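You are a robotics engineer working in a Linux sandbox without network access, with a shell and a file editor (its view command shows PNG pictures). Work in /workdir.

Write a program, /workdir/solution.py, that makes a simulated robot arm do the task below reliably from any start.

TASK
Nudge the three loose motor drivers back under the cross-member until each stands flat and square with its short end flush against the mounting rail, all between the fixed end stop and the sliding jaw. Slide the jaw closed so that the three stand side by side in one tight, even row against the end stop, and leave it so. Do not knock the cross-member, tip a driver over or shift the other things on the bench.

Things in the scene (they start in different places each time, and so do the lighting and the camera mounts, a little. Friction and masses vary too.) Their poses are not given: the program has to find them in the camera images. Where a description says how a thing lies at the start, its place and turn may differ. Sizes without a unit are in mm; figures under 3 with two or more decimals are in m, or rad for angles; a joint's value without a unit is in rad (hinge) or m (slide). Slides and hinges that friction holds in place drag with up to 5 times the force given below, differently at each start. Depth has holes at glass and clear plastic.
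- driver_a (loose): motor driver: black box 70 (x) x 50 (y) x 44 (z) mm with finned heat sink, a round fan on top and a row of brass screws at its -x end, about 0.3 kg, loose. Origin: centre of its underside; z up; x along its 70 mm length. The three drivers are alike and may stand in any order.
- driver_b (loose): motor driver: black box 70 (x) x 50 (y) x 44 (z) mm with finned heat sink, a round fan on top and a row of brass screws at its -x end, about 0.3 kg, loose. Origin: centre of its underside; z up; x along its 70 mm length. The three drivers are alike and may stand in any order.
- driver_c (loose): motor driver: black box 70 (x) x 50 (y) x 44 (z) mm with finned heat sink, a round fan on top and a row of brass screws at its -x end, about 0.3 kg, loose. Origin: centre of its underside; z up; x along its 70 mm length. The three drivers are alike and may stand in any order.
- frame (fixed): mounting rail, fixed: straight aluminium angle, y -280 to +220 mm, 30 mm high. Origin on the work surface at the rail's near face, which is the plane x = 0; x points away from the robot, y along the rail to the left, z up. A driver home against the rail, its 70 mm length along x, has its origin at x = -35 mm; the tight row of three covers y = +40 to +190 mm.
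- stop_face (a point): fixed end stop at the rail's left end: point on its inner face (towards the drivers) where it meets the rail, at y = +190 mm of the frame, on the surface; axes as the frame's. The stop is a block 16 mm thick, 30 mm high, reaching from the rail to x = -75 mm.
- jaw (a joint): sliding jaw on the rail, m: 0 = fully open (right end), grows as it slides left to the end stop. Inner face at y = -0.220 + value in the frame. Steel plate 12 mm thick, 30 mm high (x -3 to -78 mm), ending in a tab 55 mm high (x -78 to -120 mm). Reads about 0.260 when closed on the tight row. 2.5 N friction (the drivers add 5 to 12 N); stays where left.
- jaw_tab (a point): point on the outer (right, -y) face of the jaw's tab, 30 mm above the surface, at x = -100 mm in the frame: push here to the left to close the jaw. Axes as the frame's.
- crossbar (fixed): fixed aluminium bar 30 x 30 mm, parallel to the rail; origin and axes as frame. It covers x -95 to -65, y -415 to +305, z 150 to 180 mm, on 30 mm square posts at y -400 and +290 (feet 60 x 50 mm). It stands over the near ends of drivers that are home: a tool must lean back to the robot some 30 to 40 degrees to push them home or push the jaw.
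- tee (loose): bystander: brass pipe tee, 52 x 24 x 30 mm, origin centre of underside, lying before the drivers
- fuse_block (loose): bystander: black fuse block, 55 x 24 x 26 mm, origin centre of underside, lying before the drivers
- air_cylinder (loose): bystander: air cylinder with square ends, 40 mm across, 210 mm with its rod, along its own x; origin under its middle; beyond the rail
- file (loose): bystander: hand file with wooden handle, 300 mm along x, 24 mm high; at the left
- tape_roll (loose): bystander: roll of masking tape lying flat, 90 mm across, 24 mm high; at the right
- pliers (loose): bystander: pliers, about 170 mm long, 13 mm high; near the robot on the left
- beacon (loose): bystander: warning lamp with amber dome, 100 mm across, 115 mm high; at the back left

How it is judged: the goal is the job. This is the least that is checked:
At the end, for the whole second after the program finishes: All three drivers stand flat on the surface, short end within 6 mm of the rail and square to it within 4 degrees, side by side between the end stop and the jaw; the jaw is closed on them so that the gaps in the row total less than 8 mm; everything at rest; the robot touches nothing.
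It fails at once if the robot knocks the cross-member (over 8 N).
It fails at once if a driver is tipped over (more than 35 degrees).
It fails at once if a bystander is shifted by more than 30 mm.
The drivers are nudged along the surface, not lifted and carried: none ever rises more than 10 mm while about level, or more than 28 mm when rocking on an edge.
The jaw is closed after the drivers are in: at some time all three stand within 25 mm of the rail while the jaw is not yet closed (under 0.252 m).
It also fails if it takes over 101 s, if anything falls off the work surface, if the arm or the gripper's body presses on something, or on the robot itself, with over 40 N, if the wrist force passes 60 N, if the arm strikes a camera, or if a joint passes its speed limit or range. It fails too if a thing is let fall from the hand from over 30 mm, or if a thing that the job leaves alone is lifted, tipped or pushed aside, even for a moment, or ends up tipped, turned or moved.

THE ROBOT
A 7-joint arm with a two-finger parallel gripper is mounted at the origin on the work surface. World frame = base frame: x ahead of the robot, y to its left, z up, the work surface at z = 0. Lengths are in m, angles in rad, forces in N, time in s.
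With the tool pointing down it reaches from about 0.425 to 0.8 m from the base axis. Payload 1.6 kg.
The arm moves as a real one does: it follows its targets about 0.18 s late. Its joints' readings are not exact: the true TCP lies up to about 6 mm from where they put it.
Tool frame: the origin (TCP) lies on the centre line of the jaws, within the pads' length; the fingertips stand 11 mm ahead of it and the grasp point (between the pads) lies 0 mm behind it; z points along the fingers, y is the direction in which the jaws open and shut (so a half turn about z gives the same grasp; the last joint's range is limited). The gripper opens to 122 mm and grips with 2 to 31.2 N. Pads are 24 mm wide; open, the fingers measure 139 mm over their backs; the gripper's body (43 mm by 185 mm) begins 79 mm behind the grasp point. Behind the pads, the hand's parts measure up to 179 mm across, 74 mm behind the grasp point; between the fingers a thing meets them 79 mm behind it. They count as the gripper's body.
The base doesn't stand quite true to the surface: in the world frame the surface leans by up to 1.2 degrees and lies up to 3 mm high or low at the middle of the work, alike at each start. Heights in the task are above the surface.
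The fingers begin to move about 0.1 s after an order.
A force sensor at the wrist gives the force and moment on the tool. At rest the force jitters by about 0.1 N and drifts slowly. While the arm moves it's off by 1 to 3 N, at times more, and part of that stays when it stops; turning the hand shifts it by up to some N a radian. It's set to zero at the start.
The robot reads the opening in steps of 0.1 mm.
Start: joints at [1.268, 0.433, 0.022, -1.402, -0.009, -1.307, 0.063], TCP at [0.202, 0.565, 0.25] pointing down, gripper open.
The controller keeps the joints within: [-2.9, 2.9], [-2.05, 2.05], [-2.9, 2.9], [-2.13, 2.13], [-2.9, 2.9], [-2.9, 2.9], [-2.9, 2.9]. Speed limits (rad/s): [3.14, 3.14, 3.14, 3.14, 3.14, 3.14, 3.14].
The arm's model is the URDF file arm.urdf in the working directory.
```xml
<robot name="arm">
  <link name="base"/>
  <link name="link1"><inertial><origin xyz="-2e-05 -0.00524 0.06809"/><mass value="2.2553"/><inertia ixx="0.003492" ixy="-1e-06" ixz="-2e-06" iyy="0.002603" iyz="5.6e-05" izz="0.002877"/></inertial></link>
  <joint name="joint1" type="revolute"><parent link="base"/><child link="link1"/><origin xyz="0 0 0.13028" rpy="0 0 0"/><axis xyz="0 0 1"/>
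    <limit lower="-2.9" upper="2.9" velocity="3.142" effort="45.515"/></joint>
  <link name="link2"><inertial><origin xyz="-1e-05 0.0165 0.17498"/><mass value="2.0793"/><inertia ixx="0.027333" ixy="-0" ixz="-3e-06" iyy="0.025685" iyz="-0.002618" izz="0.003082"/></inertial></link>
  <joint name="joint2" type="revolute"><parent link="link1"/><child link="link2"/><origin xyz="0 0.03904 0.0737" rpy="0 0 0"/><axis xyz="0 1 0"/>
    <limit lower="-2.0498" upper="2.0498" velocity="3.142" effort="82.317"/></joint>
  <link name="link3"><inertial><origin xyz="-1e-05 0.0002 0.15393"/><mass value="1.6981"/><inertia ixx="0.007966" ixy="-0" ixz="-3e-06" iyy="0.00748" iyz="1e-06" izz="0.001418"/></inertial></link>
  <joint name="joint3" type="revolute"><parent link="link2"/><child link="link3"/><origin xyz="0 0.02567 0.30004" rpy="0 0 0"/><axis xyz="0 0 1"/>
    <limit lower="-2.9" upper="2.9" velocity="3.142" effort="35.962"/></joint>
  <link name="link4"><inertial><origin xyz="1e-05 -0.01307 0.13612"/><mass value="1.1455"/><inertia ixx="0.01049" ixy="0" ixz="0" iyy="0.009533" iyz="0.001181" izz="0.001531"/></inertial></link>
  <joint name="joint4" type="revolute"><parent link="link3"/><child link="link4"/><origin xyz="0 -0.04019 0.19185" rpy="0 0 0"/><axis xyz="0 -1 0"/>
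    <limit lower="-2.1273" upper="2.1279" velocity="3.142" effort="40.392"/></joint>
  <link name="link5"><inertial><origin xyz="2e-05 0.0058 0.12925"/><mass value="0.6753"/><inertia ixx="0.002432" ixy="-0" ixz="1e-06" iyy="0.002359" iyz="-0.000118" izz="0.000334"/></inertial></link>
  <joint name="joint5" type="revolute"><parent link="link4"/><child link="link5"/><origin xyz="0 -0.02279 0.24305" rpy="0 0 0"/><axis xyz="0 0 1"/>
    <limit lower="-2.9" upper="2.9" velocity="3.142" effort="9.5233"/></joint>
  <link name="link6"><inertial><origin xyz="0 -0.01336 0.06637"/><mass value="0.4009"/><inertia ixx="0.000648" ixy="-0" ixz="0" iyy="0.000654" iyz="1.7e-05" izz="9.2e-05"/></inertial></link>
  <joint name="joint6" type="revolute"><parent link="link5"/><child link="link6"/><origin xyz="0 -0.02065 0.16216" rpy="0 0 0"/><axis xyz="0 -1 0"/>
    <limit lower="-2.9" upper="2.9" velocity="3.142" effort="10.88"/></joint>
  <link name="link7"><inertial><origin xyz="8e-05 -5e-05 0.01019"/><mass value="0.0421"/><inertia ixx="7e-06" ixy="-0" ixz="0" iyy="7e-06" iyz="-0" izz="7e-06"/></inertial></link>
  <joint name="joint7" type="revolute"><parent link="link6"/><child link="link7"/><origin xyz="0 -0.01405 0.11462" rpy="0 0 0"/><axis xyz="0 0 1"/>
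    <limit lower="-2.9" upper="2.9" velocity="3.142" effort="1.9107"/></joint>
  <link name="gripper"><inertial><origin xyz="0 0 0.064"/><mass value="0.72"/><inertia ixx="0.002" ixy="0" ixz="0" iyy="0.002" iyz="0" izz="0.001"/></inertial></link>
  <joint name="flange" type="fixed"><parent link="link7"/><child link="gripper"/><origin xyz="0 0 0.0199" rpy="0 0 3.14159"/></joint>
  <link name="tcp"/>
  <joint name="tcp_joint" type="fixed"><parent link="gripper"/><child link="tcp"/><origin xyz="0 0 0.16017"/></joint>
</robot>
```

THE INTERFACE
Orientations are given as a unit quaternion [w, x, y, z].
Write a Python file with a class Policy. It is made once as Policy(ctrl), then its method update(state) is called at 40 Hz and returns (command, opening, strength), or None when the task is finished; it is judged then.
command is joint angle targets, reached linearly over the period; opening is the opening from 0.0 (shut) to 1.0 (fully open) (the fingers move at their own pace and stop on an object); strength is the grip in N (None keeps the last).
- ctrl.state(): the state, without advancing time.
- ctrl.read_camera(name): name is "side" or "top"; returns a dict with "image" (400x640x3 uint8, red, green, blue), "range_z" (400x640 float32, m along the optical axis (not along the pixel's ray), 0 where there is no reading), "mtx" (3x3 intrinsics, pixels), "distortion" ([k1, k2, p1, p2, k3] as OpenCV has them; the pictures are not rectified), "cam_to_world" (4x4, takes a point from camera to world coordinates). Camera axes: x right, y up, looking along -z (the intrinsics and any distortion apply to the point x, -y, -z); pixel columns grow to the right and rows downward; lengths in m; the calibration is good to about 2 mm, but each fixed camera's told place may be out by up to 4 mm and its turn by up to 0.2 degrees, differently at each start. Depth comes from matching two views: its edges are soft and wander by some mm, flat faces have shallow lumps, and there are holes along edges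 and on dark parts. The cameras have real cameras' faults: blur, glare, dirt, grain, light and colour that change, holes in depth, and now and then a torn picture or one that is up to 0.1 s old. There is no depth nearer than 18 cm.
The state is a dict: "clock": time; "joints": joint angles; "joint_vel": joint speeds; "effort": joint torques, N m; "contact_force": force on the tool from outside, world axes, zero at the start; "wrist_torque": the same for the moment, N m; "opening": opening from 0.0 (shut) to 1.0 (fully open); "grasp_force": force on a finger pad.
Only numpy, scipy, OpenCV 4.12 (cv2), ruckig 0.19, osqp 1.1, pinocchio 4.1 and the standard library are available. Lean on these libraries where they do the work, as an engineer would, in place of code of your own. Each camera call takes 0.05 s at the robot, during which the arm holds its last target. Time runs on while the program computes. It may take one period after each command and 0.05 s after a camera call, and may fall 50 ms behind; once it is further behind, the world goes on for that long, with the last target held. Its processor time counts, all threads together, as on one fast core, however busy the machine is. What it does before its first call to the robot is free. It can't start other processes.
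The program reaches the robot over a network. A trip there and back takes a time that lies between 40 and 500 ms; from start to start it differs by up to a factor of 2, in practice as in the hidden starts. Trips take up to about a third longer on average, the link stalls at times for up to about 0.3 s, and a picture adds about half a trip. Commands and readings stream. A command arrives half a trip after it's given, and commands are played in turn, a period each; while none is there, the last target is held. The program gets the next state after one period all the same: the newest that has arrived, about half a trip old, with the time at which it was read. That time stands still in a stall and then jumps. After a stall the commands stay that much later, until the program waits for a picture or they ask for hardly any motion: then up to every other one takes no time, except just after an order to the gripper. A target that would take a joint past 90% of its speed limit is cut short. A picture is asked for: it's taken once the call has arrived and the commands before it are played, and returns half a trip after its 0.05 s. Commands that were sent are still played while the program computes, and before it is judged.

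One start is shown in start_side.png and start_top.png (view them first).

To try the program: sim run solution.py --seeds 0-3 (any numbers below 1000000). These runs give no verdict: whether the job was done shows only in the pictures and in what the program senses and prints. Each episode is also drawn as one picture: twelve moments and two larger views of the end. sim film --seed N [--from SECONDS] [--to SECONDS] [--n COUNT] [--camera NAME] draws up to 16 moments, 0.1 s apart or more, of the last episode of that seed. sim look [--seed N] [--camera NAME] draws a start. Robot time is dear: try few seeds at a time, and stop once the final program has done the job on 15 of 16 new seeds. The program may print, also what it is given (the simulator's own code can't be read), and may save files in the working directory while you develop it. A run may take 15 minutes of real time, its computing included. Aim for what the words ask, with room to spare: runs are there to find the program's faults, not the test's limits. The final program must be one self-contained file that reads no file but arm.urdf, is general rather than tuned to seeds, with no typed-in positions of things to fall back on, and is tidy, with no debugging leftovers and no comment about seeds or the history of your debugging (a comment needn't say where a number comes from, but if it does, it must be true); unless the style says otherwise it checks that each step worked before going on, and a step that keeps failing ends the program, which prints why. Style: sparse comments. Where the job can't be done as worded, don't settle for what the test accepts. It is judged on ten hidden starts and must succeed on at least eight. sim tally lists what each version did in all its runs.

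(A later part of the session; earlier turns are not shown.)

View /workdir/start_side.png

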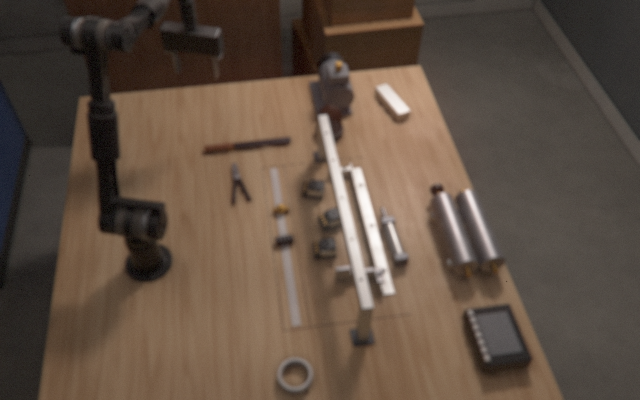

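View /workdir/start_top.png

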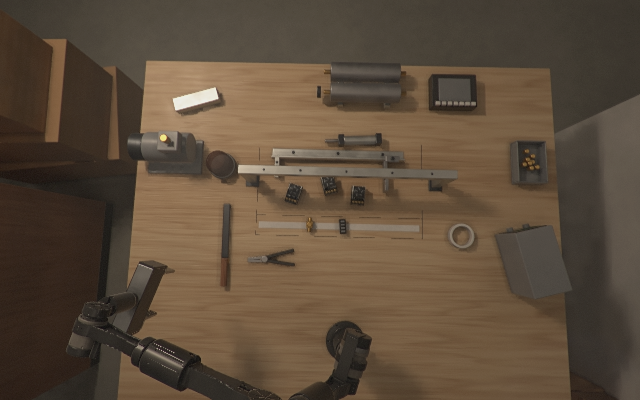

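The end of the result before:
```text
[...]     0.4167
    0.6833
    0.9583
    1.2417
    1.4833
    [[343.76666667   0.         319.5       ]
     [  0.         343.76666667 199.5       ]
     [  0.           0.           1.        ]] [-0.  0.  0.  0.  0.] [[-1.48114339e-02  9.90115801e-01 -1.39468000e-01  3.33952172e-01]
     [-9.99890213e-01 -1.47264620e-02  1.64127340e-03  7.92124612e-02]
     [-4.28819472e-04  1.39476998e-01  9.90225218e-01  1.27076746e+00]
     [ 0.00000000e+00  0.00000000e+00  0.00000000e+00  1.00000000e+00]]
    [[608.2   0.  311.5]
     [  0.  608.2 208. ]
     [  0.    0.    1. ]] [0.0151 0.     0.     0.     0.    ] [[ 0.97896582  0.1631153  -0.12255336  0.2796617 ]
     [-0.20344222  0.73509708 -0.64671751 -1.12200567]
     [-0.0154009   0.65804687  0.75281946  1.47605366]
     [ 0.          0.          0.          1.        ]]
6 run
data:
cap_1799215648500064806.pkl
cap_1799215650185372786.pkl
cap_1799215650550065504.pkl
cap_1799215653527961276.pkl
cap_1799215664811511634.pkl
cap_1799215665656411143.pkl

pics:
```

```bash
cd /workdir; cat > viz.py <<'E'
import numpy as np, pickle, glob, cv2
def cloud(d):
    K=d['mtx'];z=d['range_z'].astype(float)
    u,v=np.meshgrid(np.arange(640.),np.arange(400.))
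    n=cv2.undistortPoints(np.stack([u,v],-1).reshape(-1,1,2),K,np.array(d['distortion'],float)).reshape(400,640,2)
    P=np.stack([n[...,0]*z,-n[...,1]*z,-z],-1)
    T=d['cam_to_world']; return P@T[:3,:3].T+T[:3,3], z>0
if __name__=='__main__':
  rows=[]
  for f in sorted(glob.glob('data/cap*')):
    o=pickle.load(open(f,'rb'))
    d=o['top'][0]
    im=np.mean([x['image'] for x in o['top']],0)
    P,ok=cloud(d)
    h=cv2.applyColorMap(np.clip((P[...,2]+.015)/.09*255,0,255).astype(np.uint8),cv2.COLORMAP_TURBO);h[~ok]=0
    im=(255*(im/255)**.6).astype(np.uint8)[...,::-1]
    c=lambda a:cv2.resize(a[125:250,220:480],None,fx=3.6,fy=3.6,interpolation=cv2.INTER_CUBIC)
    rows.append(np.hstack([c(im),c(h)]))
  cv2.imwrite('v0.png',np.vstack(rows[:3]));cv2.imwrite('v1.png',np.vstack(rows[3:]))
E
python3 viz.py
```

View /workdir/v0.png

View /workdir/v1.png

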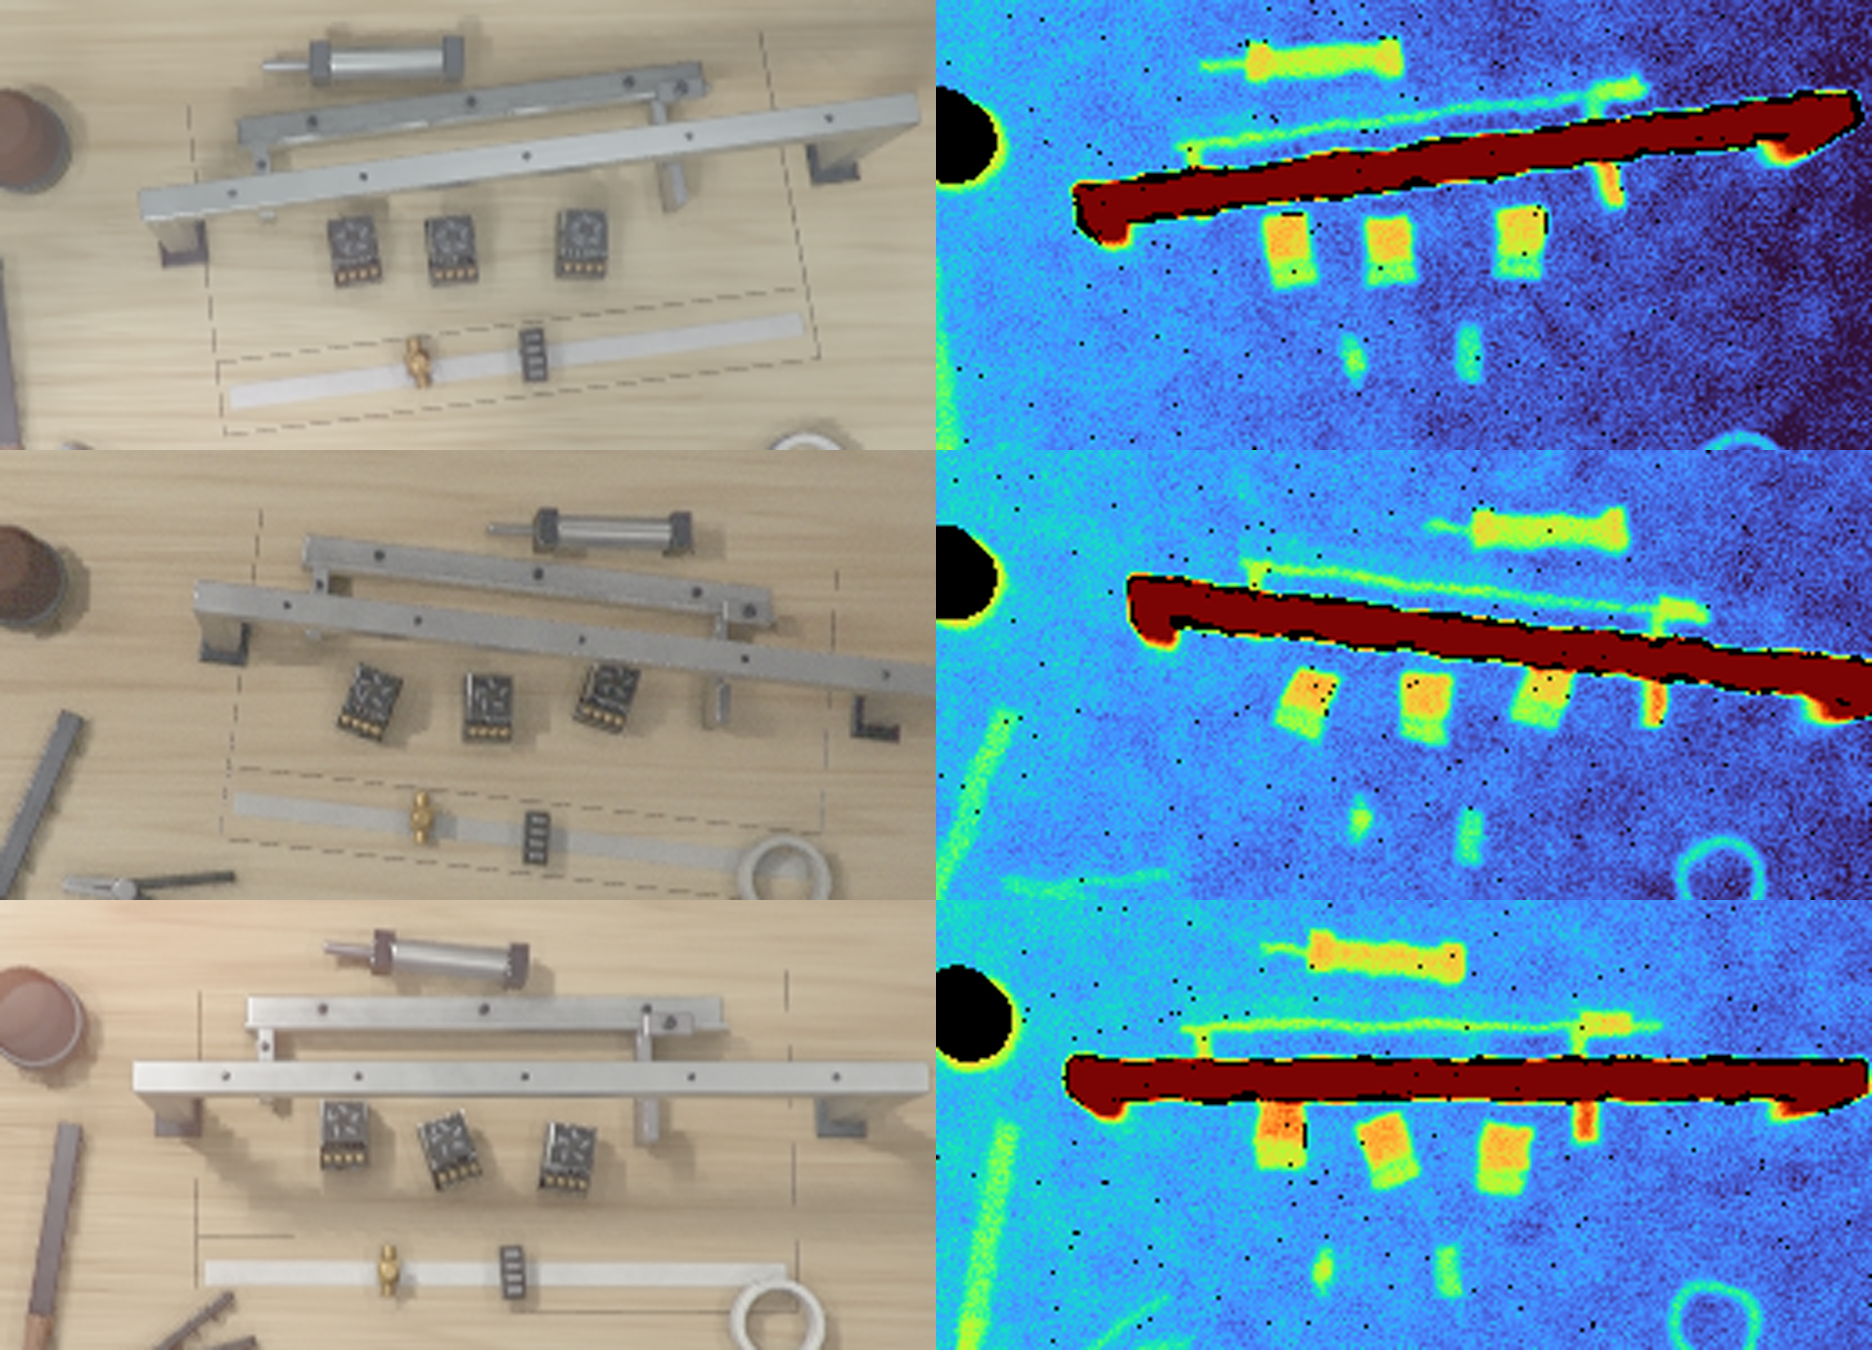

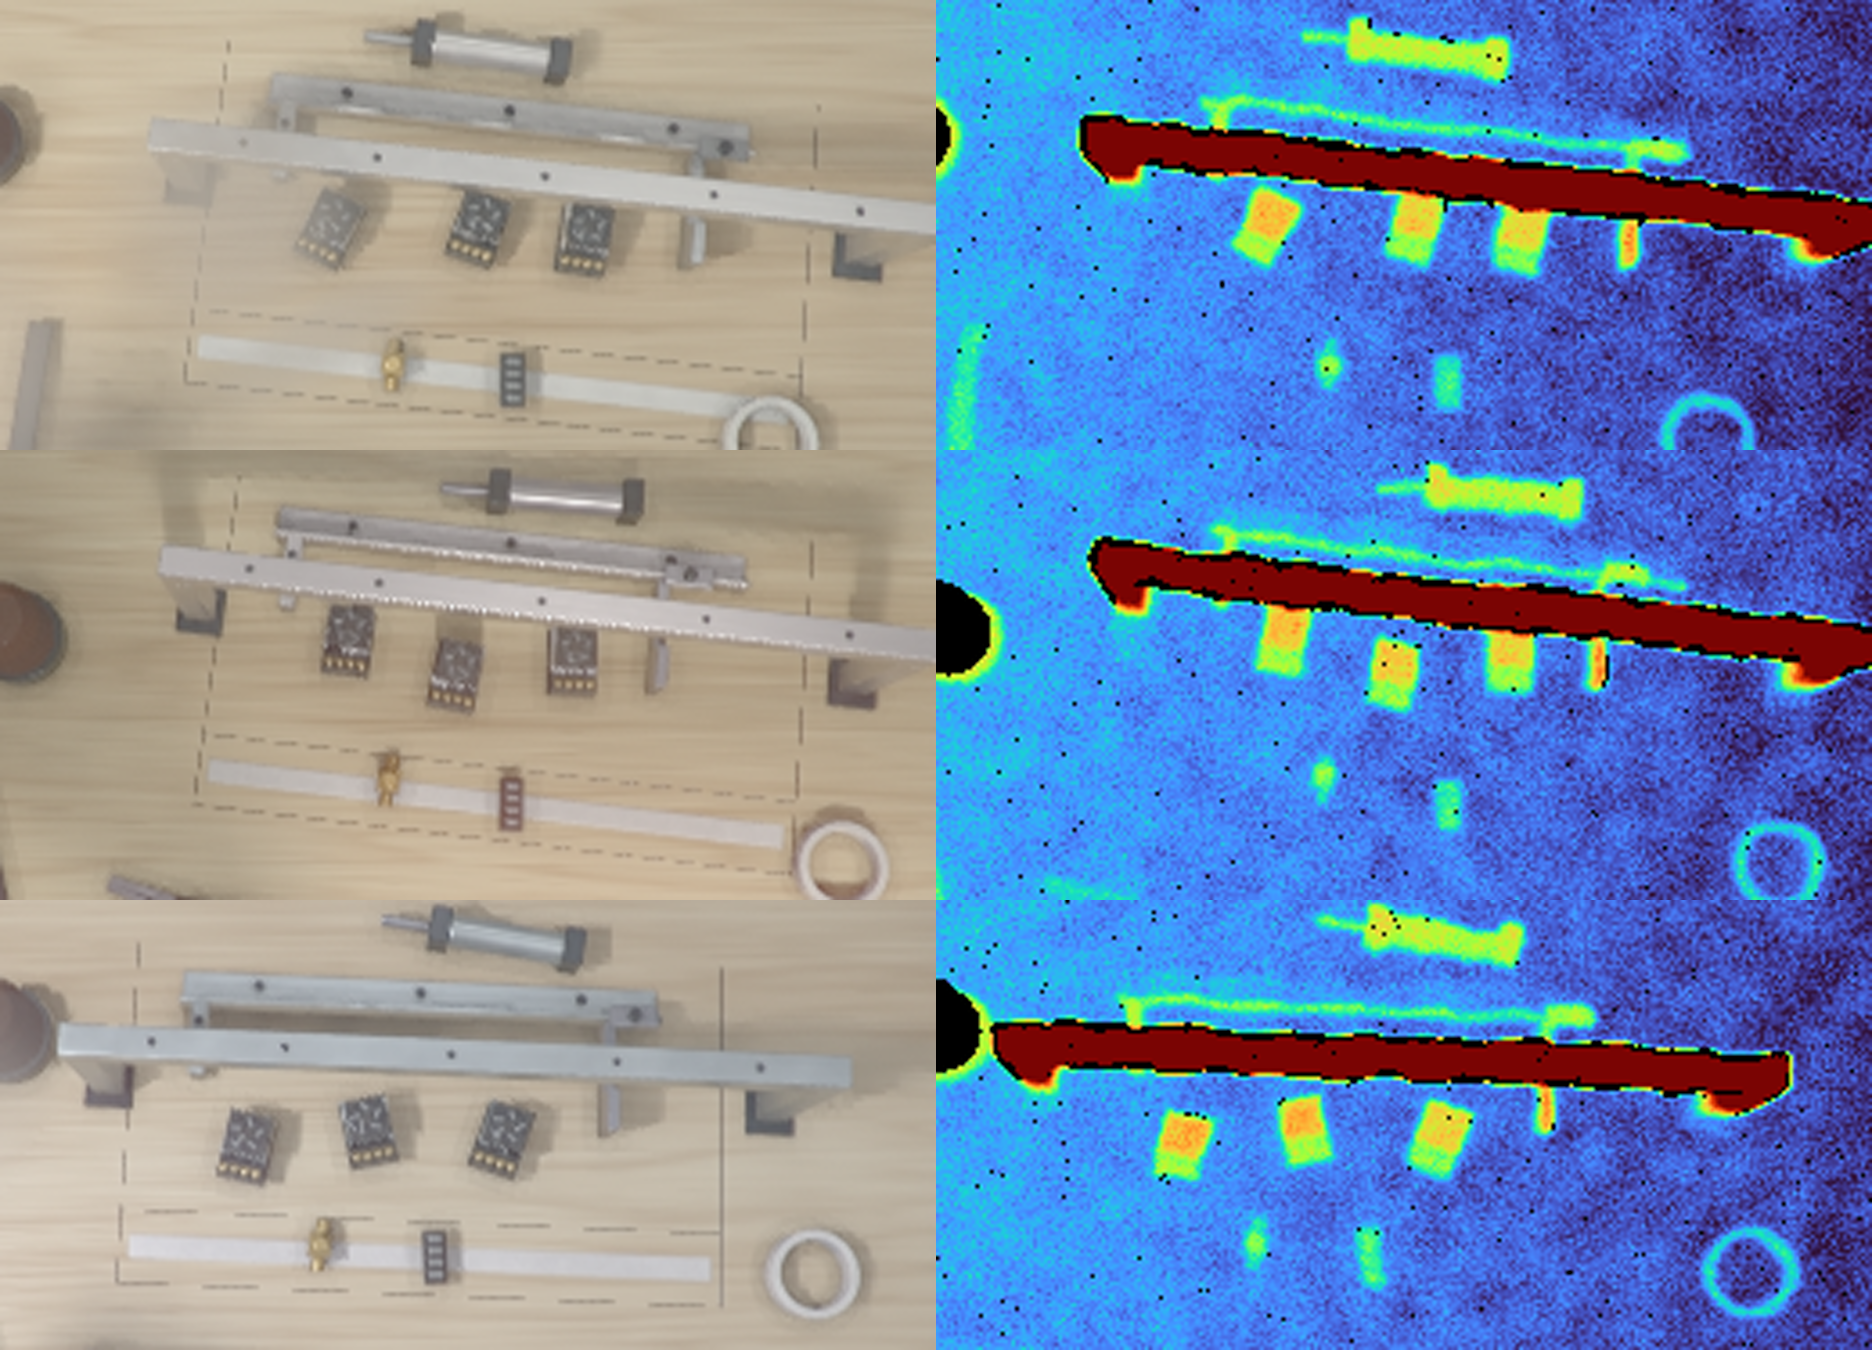

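```bash
cd /workdir; cat > an.py <<'E'
import numpy as np, pickle, glob, cv2
from viz import cloud
np.set_printoptions(precision=4,suppress=True,linewidth=200)
rows=[]
for f in sorted(glob.glob('data/cap*')):
    o=pickle.load(open(f,'rb'))
    Z=np.array([x['range_z'] for x in o['top']]);Z=np.where(Z>0,Z,np.nan)
    d=dict(o['top'][0]); d['range_z']=np.nan_to_num(np.nanmedian(Z,0))
    P,ok=cloud(d); p=P[ok]
    p=p[(p[:,0]>.3)&(p[:,0]<.9)&(abs(p[:,1])<.55)]
    m=abs(p[:,2])<.02
    for t in (.01,.006,.004,.004):
        A=np.c_[p[:,:2],np.ones(len(p))];c=np.linalg.lstsq(A[m],p[m,2],rcond=None)[0];m=abs(A@c-p[:,2])<t
    h=p[:,2]-A@c
    n=np.array([-c[0],-c[1],1]);n/=np.linalg.norm(n)
    b=p[(h>.165)&(h<.195)&(p[:,0]>.45)]
    mu=b.mean(0);e=np.linalg.svd(b-mu,full_matrices=False)[2][0];e*=np.sign(e[1]);e-=n*(e@n);e/=np.linalg.norm(e)
    ex=np.cross(e,n);R=np.c_[ex,e,n]
    q=(b-mu)@R
    lo,hi=np.percentile(q[:,1],[.3,99.7])
    O=mu+R@[.08,(lo+hi)/2+.055,0];O-=n*((O[2]-c@[O[0],O[1],1])*n[2])
    print('plane',c,'sd',h[m].std().round(4),'tsd',np.nanmedian(np.nanstd(Z[:,150:250,250:400],0)),'O',O,'yaw',np.degrees(np.arctan2(ex[1],ex[0])).round(1),'len',hi-lo,'h',np.median((b-O)@n))
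    Q=(P-O)@R
    from scipy.interpolate import griddata
    s=ok&(Q[...,0]>-.36)&(Q[...,0]<.07)&(abs(Q[...,1])<.32)&(Q[...,2]<.07)
    X,Y=np.meshgrid(np.arange(.05,-.34,-.001),np.arange(.3,-.3,-.001),indexing='ij')
    H=griddata(Q[s][:,:2],Q[s][:,2],(X,Y),'nearest')
    im=cv2.applyColorMap(np.clip((H+.005)/.065*255,0,255).astype(np.uint8),cv2.COLORMAP_TURBO)
    im[50::50]//=2; im[:,::50]//=2
    rows.append(im)
cv2.imwrite('v0.png',np.vstack([np.hstack(rows[:3]),np.hstack(rows[3:])]))
E
python3 an.py 2>&1 | grep -v -i warn; sim look --seed 0 --camera foo; sim look --seed 0
```

View /workdir/v0.png

```text
  d=dict(o['top'][0]); d['range_z']=np.nan_to_num(np.nanmedian(Z,0))
  var = nanvar(a, axis=axis, dtype=dtype, out=out, ddof=ddof,
  d=dict(o['top'][0]); d['range_z']=np.nan_to_num(np.nanmedian(Z,0))
  var = nanvar(a, axis=axis, dtype=dtype, out=out, ddof=ddof,
plane [ 0.0036  0.0197 -0.0045] sd 0.0017 tsd 0.0023486768 O [ 0.6685 -0.0082 -0.0023] yaw 6.2 len 0.707530591935984 h 0.17914496838260927
plane [ 0.0068  0.016  -0.0034] sd 0.0017 tsd 0.0023372327 O [ 0.6602 -0.0805 -0.0002] yaw -5.6 len 0.7101702174858812 h 0.17961560578394087
plane [0.005  0.0138 0.0003] sd 0.0017 tsd 0.002326899 O [0.646  0.0049 0.0036] yaw 1.2 len 0.7089822413810173 h 0.17876245711487596
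plane [ 0.0048  0.0173 -0.0047] sd 0.0017 tsd 0.002238624 O [ 0.6637 -0.0507 -0.0024] yaw -6.8 len 0.7143074725674905 h 0.1796235150572236
plane [ 0.0032  0.0153 -0.0033] sd 0.0017 tsd 0.0023161322 O [ 0.693  -0.0333 -0.0015] yaw -6.0 len 0.7102241577123556 h 0.1786486321112547
plane [ 0.0035  0.0163 -0.0036] sd 0.0017 tsd 0.0023056203 O [ 0.672   0.0398 -0.0006] yaw -3.1 len 0.7092048153316524 h 0.17913198946477682
picture: /workdir/pics/look_2.png
refused: cameras: side, top
```

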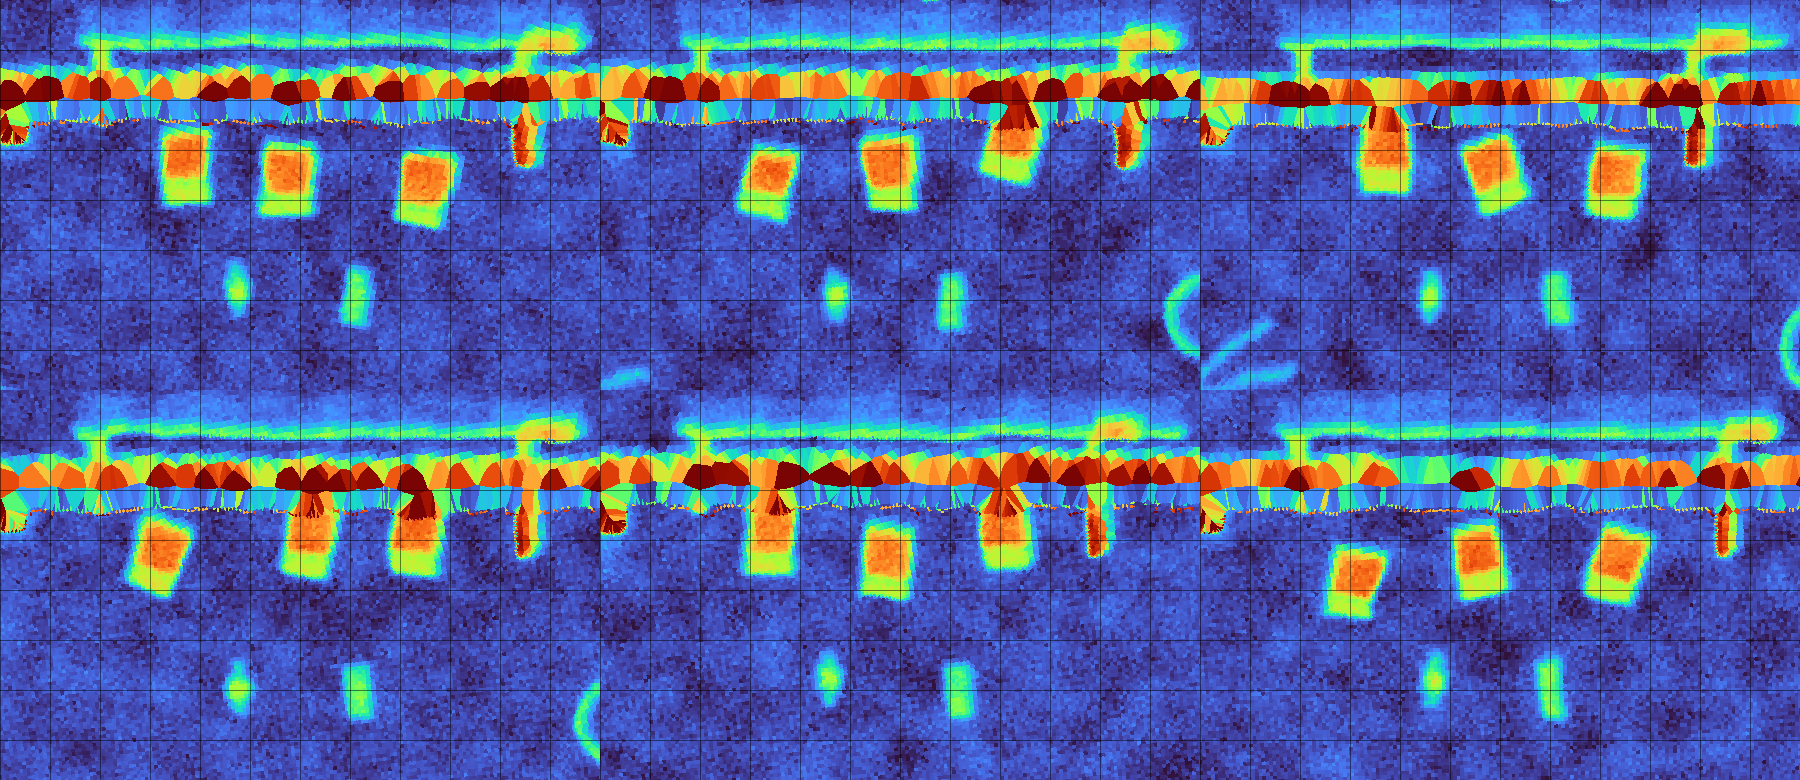

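```bash
cd /workdir; cat > exp.py <<'E'
import numpy as np, pickle, pinocchio as pin
from scipy.spatial.transform import Rotation as Rot
m=pin.buildModelFromUrdf('arm.urdf');d=m.createData();F=m.getFrameId('tcp')
def fk(q):
    pin.framesForwardKinematics(m,d,q);return d.oMf[F].translation.copy(),d.oMf[F].rotation.copy()
def ik(p,R,q):
    q=q.copy()
    for i in range(100):
        a,B=fk(q);e=np.r_[p-a,pin.log3(R@B.T)]
        if np.linalg.norm(e)<1e-6:break
        J=pin.computeFrameJacobian(m,d,q,F,pin.LOCAL_WORLD_ALIGNED);J[:,2]=0
        dq=J.T@np.linalg.solve(J@J.T+1e-5*np.eye(6),e);q+=dq*min(1,.3/abs(dq).max())
    return q
def tool(yaw,lean,roll=0):
    return Rot.from_euler('ZYZ',[yaw,np.pi-lean,roll]).as_matrix()
class Policy:
    def __init__(s,c):
        s.c=c;s.st=c.state();s.q=s.st['joints'].copy();s.o=1;s.log=[];s.pics=[];s.g=s.run()
        print(fk(s.q))
    def update(s,st):
        s.st=st;s.log.append((st,s.q.copy()))
        try: next(s.g)
        except StopIteration:
            pickle.dump((s.log,s.pics),open('data/exp.pkl','wb'));return None
        return s.q,s.o,30
    def mj(s,q,T):
        print(q.round(2));a=s.q.copy();n=int(T*40)
        for i in range(1,n+1):
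            t=i/n;s.q=a+(q-a)*(10*t**3-15*t**4+6*t**5);yield
        for i in range(30):yield
    def pic(s):
        s.pics.append((s.c.read_camera('top'),s.c.read_camera('side'),s.c.state()))
    def run(s):
        s.o=.2
        q=ik(np.array([.55,.05,.92]),tool(0,np.pi/2),np.array([0,-.3,0,-1.5,0,-.4,0]))
        yield from s.mj(q,3);s.pic()
        q=q.copy();q[6]+=np.pi/2
        yield from s.mj(q,1.5);s.pic()
        q=ik(np.array([.47,-.3,.25]),tool(0,0.1),np.array([-.5,.3,0,-1.7,0,-1.1,0]))
        yield from s.mj(q,3)
        p=np.array([.47,-.26,.04])
        q=ik(p,tool(0,0.1),q)
        yield from s.mj(q,2);s.pic()
        f0=s.st['contact_force'].copy()
        while p[2]>-.015 and s.st['contact_force'][2]-f0[2]<10:
            p[2]-=.006/40;s.q=ik(p,tool(0,.1),s.q);yield
        for i in range(40):yield
        yield from s.mj(q,1)
E
sim run exp.py --seeds 0; python3 - <<'E'
import pickle,numpy as np,cv2
from exp import *
np.set_printoptions(precision=4,suppress=True,linewidth=200)
log,pics=pickle.load(open('data/exp.pkl','rb'))
for i,(st,q) in enumerate(log):
    if i%8==0: print(i,round(st['clock'],3),fk(q)[0],fk(st['joints'])[0]-fk(q)[0],st['contact_force'].round(2),round(st['opening'],3))
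g=lambda a:(255*(a/255)**.6).astype(np.uint8)[...,::-1]
cv2.imwrite('v0.png',cv2.resize(np.vstack([np.hstack([g(p[0]['image']),g(p[1]['image'])]) for p in pics]),None,fx=1.4,fy=1.4))
E
```

View /workdir/v0.png

```text
seed 0: ran (25.82 s)
  peaks (forces smoothed over 0.04 s; joint_speed as a share of its limit): {'wrist_N': 21.28, 'joint_speed': 0.76}
  printed:
    (array([0.20054501, 0.56649076, 0.24901025]), array([[ 0.33857139,  0.94092125, -0.00605102],
           [ 0.94093756, -0.33854662,  0.00476325],
           [ 0.00243329, -0.00730634, -0.99997035]]))
    [ 0.3  -0.15  0.   -1.17 -0.53 -0.63 -2.7 ]
    [ 0.3  -0.15  0.   -1.17 -0.53 -0.63 -1.13]
    [-0.54  0.31  0.   -1.59  0.06 -1.16  2.59]
    [-0.47  0.51  0.   -1.89  0.07 -0.65  2.62]
    [-0.47  0.51  0.   -1.89  0.07 -0.65  2.62]
seed 0 drawn, picture: /workdir/pics/film_7_0.png
1 run
0 0.0 [0.2005 0.5665 0.249 ] [0. 0. 0.] [0. 0. 0.] 1.0
8 0.058 [0.2026 0.5665 0.2503] [-0.002  -0.     -0.0012] [0.19 0.02 0.07] 1.0
16 0.267 [0.2155 0.5666 0.258 ] [-0.015  -0.0001 -0.0089] [-0.05 -0.14 -0.08] 0.989
24 0.45 [0.2456 0.5655 0.277 ] [-0.0442  0.0013 -0.0274] [0.01 0.02 0.18] 0.734
32 0.667 [0.295  0.5591 0.3104] [-0.0871  0.0084 -0.0557] [-0.61  0.51  0.17] 0.387
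40 0.858 [0.3609 0.5412 0.3604] [-0.1349  0.0255 -0.0925] [-0.4  -1.19  0.03] 0.206
48 1.067 [0.4355 0.5049 0.4274] [-0.1672  0.0586 -0.1315] [-2.16  2.15  0.45] 0.2
56 1.233 [0.5066 0.447  0.5086] [-0.1903  0.1077 -0.1782] [-2.6   1.11  0.54] 0.2
64 1.483 [0.5615 0.3705 0.5981] [-0.1559  0.1503 -0.1938] [-3.31  0.85  1.77] 0.2
72 1.65 [0.592  0.2853 0.6874] [-0.1246  0.1949 -0.2201] [-4.52  0.77  2.02] 0.2
80 1.842 [0.5982 0.2041 0.7679] [-0.0687  0.2114 -0.2184] [-4.5  -1.08 -1.7 ] 0.2
88 2.042 [0.5876 0.1375 0.8329] [-0.0122  0.1933 -0.1935] [-3.1  -1.59 -3.54] 0.2
96 2.267 [0.5712 0.0905 0.8792] [ 0.0247  0.1406 -0.1436] [-3.78 -2.53 -3.9 ] 0.2
104 2.492 [0.5577 0.0632 0.9066] [ 0.031   0.0883 -0.0925] [-3.86 -5.1  -6.68] 0.2
112 2.667 [0.5511 0.0518 0.9181] [ 0.0238  0.053  -0.0583] [-1.59 -6.54 -6.7 ] 0.2
120 2.867 [0.55 0.05 0.92] [ 0.0088  0.0192 -0.0243] [-1.01 -8.25 -6.09] 0.2
128 3.042 [0.55 0.05 0.92] [-0.0005  0.0026 -0.0072] [-1.08 -8.13 -5.86] 0.2
136 3.242 [0.55 0.05 0.92] [-0.0019 -0.0022 -0.0008] [-0.47 -8.1  -6.73] 0.2
144 3.475 [0.55 0.05 0.92] [-0.002  -0.0024  0.0008] [-0.61 -7.97 -6.57] 0.2
152 4.55 [0.55 0.05 0.92] [-0.      0.0001  0.0001] [-0.63 -8.02 -6.4 ] 0.2
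160 4.733 [0.55 0.05 0.92] [-0.      0.0001  0.0001] [-0.61 -8.21 -6.55] 0.2
168 4.958 [0.55 0.05 0.92] [ 0.     -0.0003  0.0001] [-0.65 -8.11 -6.52] 0.2
176 5.142 [0.55 0.05 0.92] [ 0.     -0.0003  0.0001] [-1.43 -8.21 -7.54] 0.2
184 5.342 [0.55 0.05 0.92] [ 0.     -0.0003  0.0001] [-0.62 -6.71 -6.32] 0.2
192 5.55 [0.55 0.05 0.92] [ 0.     -0.0003  0.0001] [-0.71 -4.18 -4.9 ] 0.2
200 5.733 [0.55 0.05 0.92] [ 0.     -0.0002  0.0001] [ 0.17 -2.9  -3.68] 0.2
208 5.942 [0.55 0.05 0.92] [ 0.     -0.0003  0.0001] [ 0.1  -0.62 -2.34] 0.2
216 6.15 [0.55 0.05 0.92] [ 0.     -0.0003  0.0001] [-0.87  0.04 -0.78] 0.2
224 6.317 [0.55 0.05 0.92] [ 0.     -0.0002  0.0001] [-1.04 -0.19 -0.33] 0.2
232 6.542 [0.55 0.05 0.92] [ 0.     -0.0003  0.0001] [-0.81  0.09 -0.34] 0.2
240 6.758 [0.55 0.05 0.92] [ 0.     -0.0002  0.0001] [-0.74  0.12 -0.23] 0.2
248 7.825 [0.5512 0.0491 0.9181] [-0.0012  0.0006  0.002 ] [-0.72  0.21 -0.48] 0.2
256 8.017 [0.5587 0.0438 0.9063] [-0.0087  0.006   0.0138] [-0.66  0.1  -0.27] 0.2
264 8.208 [0.5749 0.0303 0.8784] [-0.0247  0.0194  0.0416] [-1.2   0.33  0.1 ] 0.2
272 8.417 [0.598  0.006  0.8315] [-0.0431  0.0433  0.0818] [-1.29  0.01  0.8 ] 0.2
280 8.6 [ 0.6219 -0.031   0.7659] [-0.0542  0.0734  0.1267] [-0.42 -0.25  0.54] 0.2
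288 8.817 [ 0.6381 -0.0793  0.685 ] [-0.0468  0.0996  0.1633] [0.01 0.46 1.2 ] 0.2
296 9.008 [ 0.6395 -0.134   0.5957] [-0.0253  0.1263  0.1987] [ 1.39 -0.91  5.69] 0.2
304 9.217 [ 0.6235 -0.1871  0.5065] [0.0114 0.1377 0.214 ] [ 1.61 -4.89  4.46] 0.2
312 9.4 [ 0.5935 -0.2315  0.4258] [0.0505 0.1343 0.2159] [ 1.49 -6.59  8.69] 0.2
320 9.617 [ 0.5571 -0.2634  0.3595] [0.0794 0.1067 0.1849] [  5.86 -10.81   6.52] 0.2
328 9.825 [ 0.5224 -0.283   0.3102] [0.0892 0.0751 0.1463] [  1.81 -13.42   2.53] 0.2
336 10.008 [ 0.4953 -0.2934  0.2774] [0.0855 0.0506 0.1127] [ -3.53 -12.58  -1.23] 0.2
344 10.217 [ 0.4785 -0.2981  0.2588] [0.0655 0.0285 0.0723] [ -7.08 -12.07  -0.5 ] 0.2
352 10.408 [ 0.4712 -0.2998  0.2512] [0.0437 0.0159 0.0418] [ -8.57 -10.64  -0.5 ] 0.2
360 10.617 [ 0.47 -0.3   0.25] [0.0229 0.0083 0.0175] [ -7.53 -10.58  -1.18] 0.2
368 10.808 [ 0.47 -0.3   0.25] [0.0122 0.0053 0.0059] [-8.73 -9.55 -0.86] 0.2
376 10.942 [ 0.47 -0.3   0.25] [0.0077 0.0048 0.0022] [-8.03 -8.8  -1.19] 0.2
384 11.2 [ 0.47 -0.3   0.25] [0.0021 0.0015 0.0004] [-8.63 -7.93 -1.09] 0.2
392 11.408 [ 0.47 -0.3   0.25] [0.0005 0.0001 0.0001] [-8.22 -8.47 -1.04] 0.2
400 11.625 [ 0.4707 -0.2997  0.2464] [-0.0007 -0.0004  0.0036] [-8.45 -8.12 -0.65] 0.2
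408 11.825 [ 0.4733 -0.2984  0.2323] [-0.0035 -0.0018  0.0177] [-8.26 -8.13 -0.59] 0.2
416 12.025 [ 0.4773 -0.2954  0.2058] [-0.0071 -0.005   0.0406] [-8.43 -8.55 -0.86] 0.2
424 12.217 [ 0.4805 -0.2901  0.1698] [-0.0084 -0.0101  0.0639] [-8.48 -8.59 -0.07] 0.2
432 12.417 [ 0.4812 -0.2828  0.1303] [-0.0048 -0.0139  0.0786] [-9.3  -7.08 -0.55] 0.2
440 12.575 [ 0.4789 -0.2746  0.0936] [ 0.0003 -0.0183  0.0894] [-8.31 -7.28 -0.61] 0.2
448 12.808 [ 0.4751 -0.2672  0.0651] [ 0.0059 -0.0179  0.0738] [-8.76 -7.83 -0.66] 0.2
456 13.0 [ 0.4717 -0.2623  0.0476] [ 0.0081 -0.0159  0.0582] [-8.07 -9.24 -0.45] 0.2
464 13.217 [ 0.4702 -0.2602  0.0407] [ 0.0059 -0.0097  0.0326] [-8.64 -8.41 -0.38] 0.2
472 13.383 [ 0.47 -0.26  0.04] [ 0.003  -0.0049  0.0154] [-8.16 -8.17 -1.31] 0.2
480 13.617 [ 0.47 -0.26  0.04] [ 0.0007 -0.0009  0.0029] [-8.53 -7.97 -1.23] 0.2
488 13.775 [ 0.47 -0.26  0.04] [ 0.0003 -0.0002  0.0007] [-8.37 -8.28 -0.67] 0.2
496 14.008 [ 0.47 -0.26  0.04] [0.0002 0.     0.0002] [-8.52 -8.12 -0.6 ] 0.2
504 15.05 [ 0.47   -0.26    0.0394] [-0.0001 -0.0001  0.0006] [-8.35 -8.33 -0.56] 0.2
512 15.275 [ 0.47   -0.26    0.0382] [-0.0001 -0.0002  0.0018] [-8.31 -8.33 -0.73] 0.2
520 15.467 [ 0.47  -0.26   0.037] [ 0.     -0.0003  0.0026] [-8.43 -8.29 -0.75] 0.2
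528 15.675 [ 0.47   -0.26    0.0358] [-0.0002 -0.0001  0.0025] [-7.96 -8.33 -0.7 ] 0.2
536 15.867 [ 0.47   -0.26    0.0346] [-0.0002 -0.0001  0.0026] [-8.36 -7.96 -0.79] 0.2
544 16.042 [ 0.47   -0.26    0.0334] [-0.0001 -0.0001  0.0029] [-8.24 -8.37 -0.66] 0.2
552 16.258 [ 0.47   -0.26    0.0322] [-0.0001 -0.0001  0.0029] [-8.29 -8.12 -0.76] 0.2
560 16.4 [ 0.47  -0.26   0.031] [-0.0001 -0.0001  0.0033] [-8.77 -8.36 -0.65] 0.2
568 16.675 [ 0.47   -0.26    0.0298] [-0.0001 -0.0001  0.0028] [-8.44 -7.99 -0.57] 0.2
576 16.833 [ 0.47   -0.26    0.0286] [-0.0001 -0.0001  0.0031] [-8.4  -8.04 -0.84] 0.2
584 17.083 [ 0.47   -0.26    0.0274] [-0.0001 -0.0001  0.0028] [-8.24 -8.28 -0.37] 0.2
592 17.275 [ 0.47   -0.26    0.0262] [-0.0001 -0.0001  0.0028] [-8.31 -8.15 -0.75] 0.2
600 17.475 [ 0.47  -0.26   0.025] [-0.0001 -0.0002  0.0029] [-8.32 -8.   -0.92] 0.2
608 17.683 [ 0.47   -0.26    0.0238] [-0.0001 -0.0001  0.0028] [-8.84 -8.09 -0.84] 0.2
616 17.875 [ 0.47   -0.26    0.0226] [-0.0001 -0.0001  0.0029] [-8.39 -8.04 -0.93] 0.2
624 18.067 [ 0.47   -0.26    0.0214] [0.     0.     0.0029] [-8.46 -7.89 -0.46] 0.2
632 18.25 [ 0.47   -0.26    0.0202] [0.0001 0.0002 0.003 ] [-8.72 -8.42 -0.72] 0.2
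640 18.483 [ 0.47  -0.26   0.019] [0.0001 0.0002 0.0028] [-8.42 -8.41 -0.86] 0.2
648 18.667 [ 0.47   -0.26    0.0178] [0.0001 0.0002 0.0029] [-8.54 -8.27 -0.83] 0.2
656 18.875 [ 0.47   -0.26    0.0166] [0.0001 0.0002 0.0029] [-8.49 -8.11 -0.8 ] 0.2
664 19.067 [ 0.47   -0.26    0.0154] [0.0001 0.0002 0.003 ] [-8.53 -8.32 -0.82] 0.2
672 19.275 [ 0.47   -0.26    0.0142] [0.0001 0.0002 0.003 ] [-8.59 -8.11 -0.72] 0.2
680 19.483 [ 0.47  -0.26   0.013] [0.0001 0.0002 0.0029] [-8.54 -8.1  -1.02] 0.2
688 19.658 [ 0.47   -0.26    0.0118] [0.0001 0.0002 0.0031] [-8.49 -7.79 -0.6 ] 0.2
696 19.85 [ 0.47   -0.26    0.0106] [0.0001 0.0002 0.0031] [-8.55 -8.27 -0.83] 0.2
704 20.033 [ 0.47   -0.26    0.0094] [0.0001 0.0002 0.0032] [-8.33 -8.23 -0.69] 0.2
712 20.275 [ 0.47   -0.26    0.0082] [0.0001 0.0002 0.003 ] [-8.33 -8.37 -0.75] 0.2
720 20.475 [ 0.47  -0.26   0.007] [0.0001 0.0002 0.0029] [-8.32 -8.21 -0.64] 0.2
728 20.667 [ 0.47   -0.26    0.0058] [0.0001 0.0002 0.003 ] [-8.17 -8.1  -0.86] 0.2
736 20.875 [ 0.47   -0.26    0.0046] [0.0001 0.0002 0.003 ] [-8.24 -8.4  -0.59] 0.2
744 21.042 [ 0.47   -0.26    0.0034] [0.0002 0.0002 0.0035] [-8.99 -7.92  1.3 ] 0.2
752 21.258 [ 0.47   -0.26    0.0022] [0.0003 0.0002 0.0044] [-10.15  -6.91   7.4 ] 0.2
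760 21.458 [ 0.47   -0.26    0.0016] [0.0004 0.0002 0.0049] [-11.42  -5.78  11.47] 0.2
768 21.675 [ 0.47   -0.26    0.0016] [0.0004 0.0002 0.0048] [-12.66  -5.31  16.09] 0.2
776 21.867 [ 0.47   -0.26    0.0016] [0.0004 0.0002 0.0048] [-13.32  -4.63  19.41] 0.2
784 22.058 [ 0.47   -0.26    0.0016] [0.0004 0.0002 0.0048] [-13.56  -4.47  19.61] 0.2
792 22.15 [ 0.47   -0.26    0.0016] [0.0004 0.0002 0.0048] [-13.81  -4.43  19.5 ] 0.2
800 22.475 [ 0.47   -0.26    0.0019] [0.0004 0.0002 0.0044] [-13.29  -4.53  19.6 ] 0.2
808 22.65 [ 0.4702 -0.2601  0.0078] [ 0.0002  0.0003 -0.0015] [-13.61  -4.65  19.68] 0.2
816 22.858 [ 0.4704 -0.2601  0.0207] [ 0.      0.0004 -0.0144] [-13.44  -4.46  19.55] 0.2
824 23.067 [ 0.4702 -0.2601  0.0337] [ 0.      0.0003 -0.0271] [-9.22 -8.14  8.17] 0.2
832 23.275 [ 0.47   -0.26    0.0397] [-0.0046  0.0027 -0.0266] [-8.44 -8.21 -1.43] 0.2
840 23.475 [ 0.47 -0.26  0.04] [-0.0011  0.0008 -0.0105] [-8.47 -8.72 -0.88] 0.2
848 23.642 [ 0.47 -0.26  0.04] [-0.0003  0.0003 -0.0028] [-8.7  -8.13 -1.01] 0.2
856 23.883 [ 0.47 -0.26  0.04] [-0.0001  0.0004 -0.0003] [-8.32 -8.02 -1.09] 0.2
864 24.025 [ 0.47 -0.26  0.04] [ 0.      0.0003 -0.0002] [-8.42 -7.88 -1.07] 0.2
```

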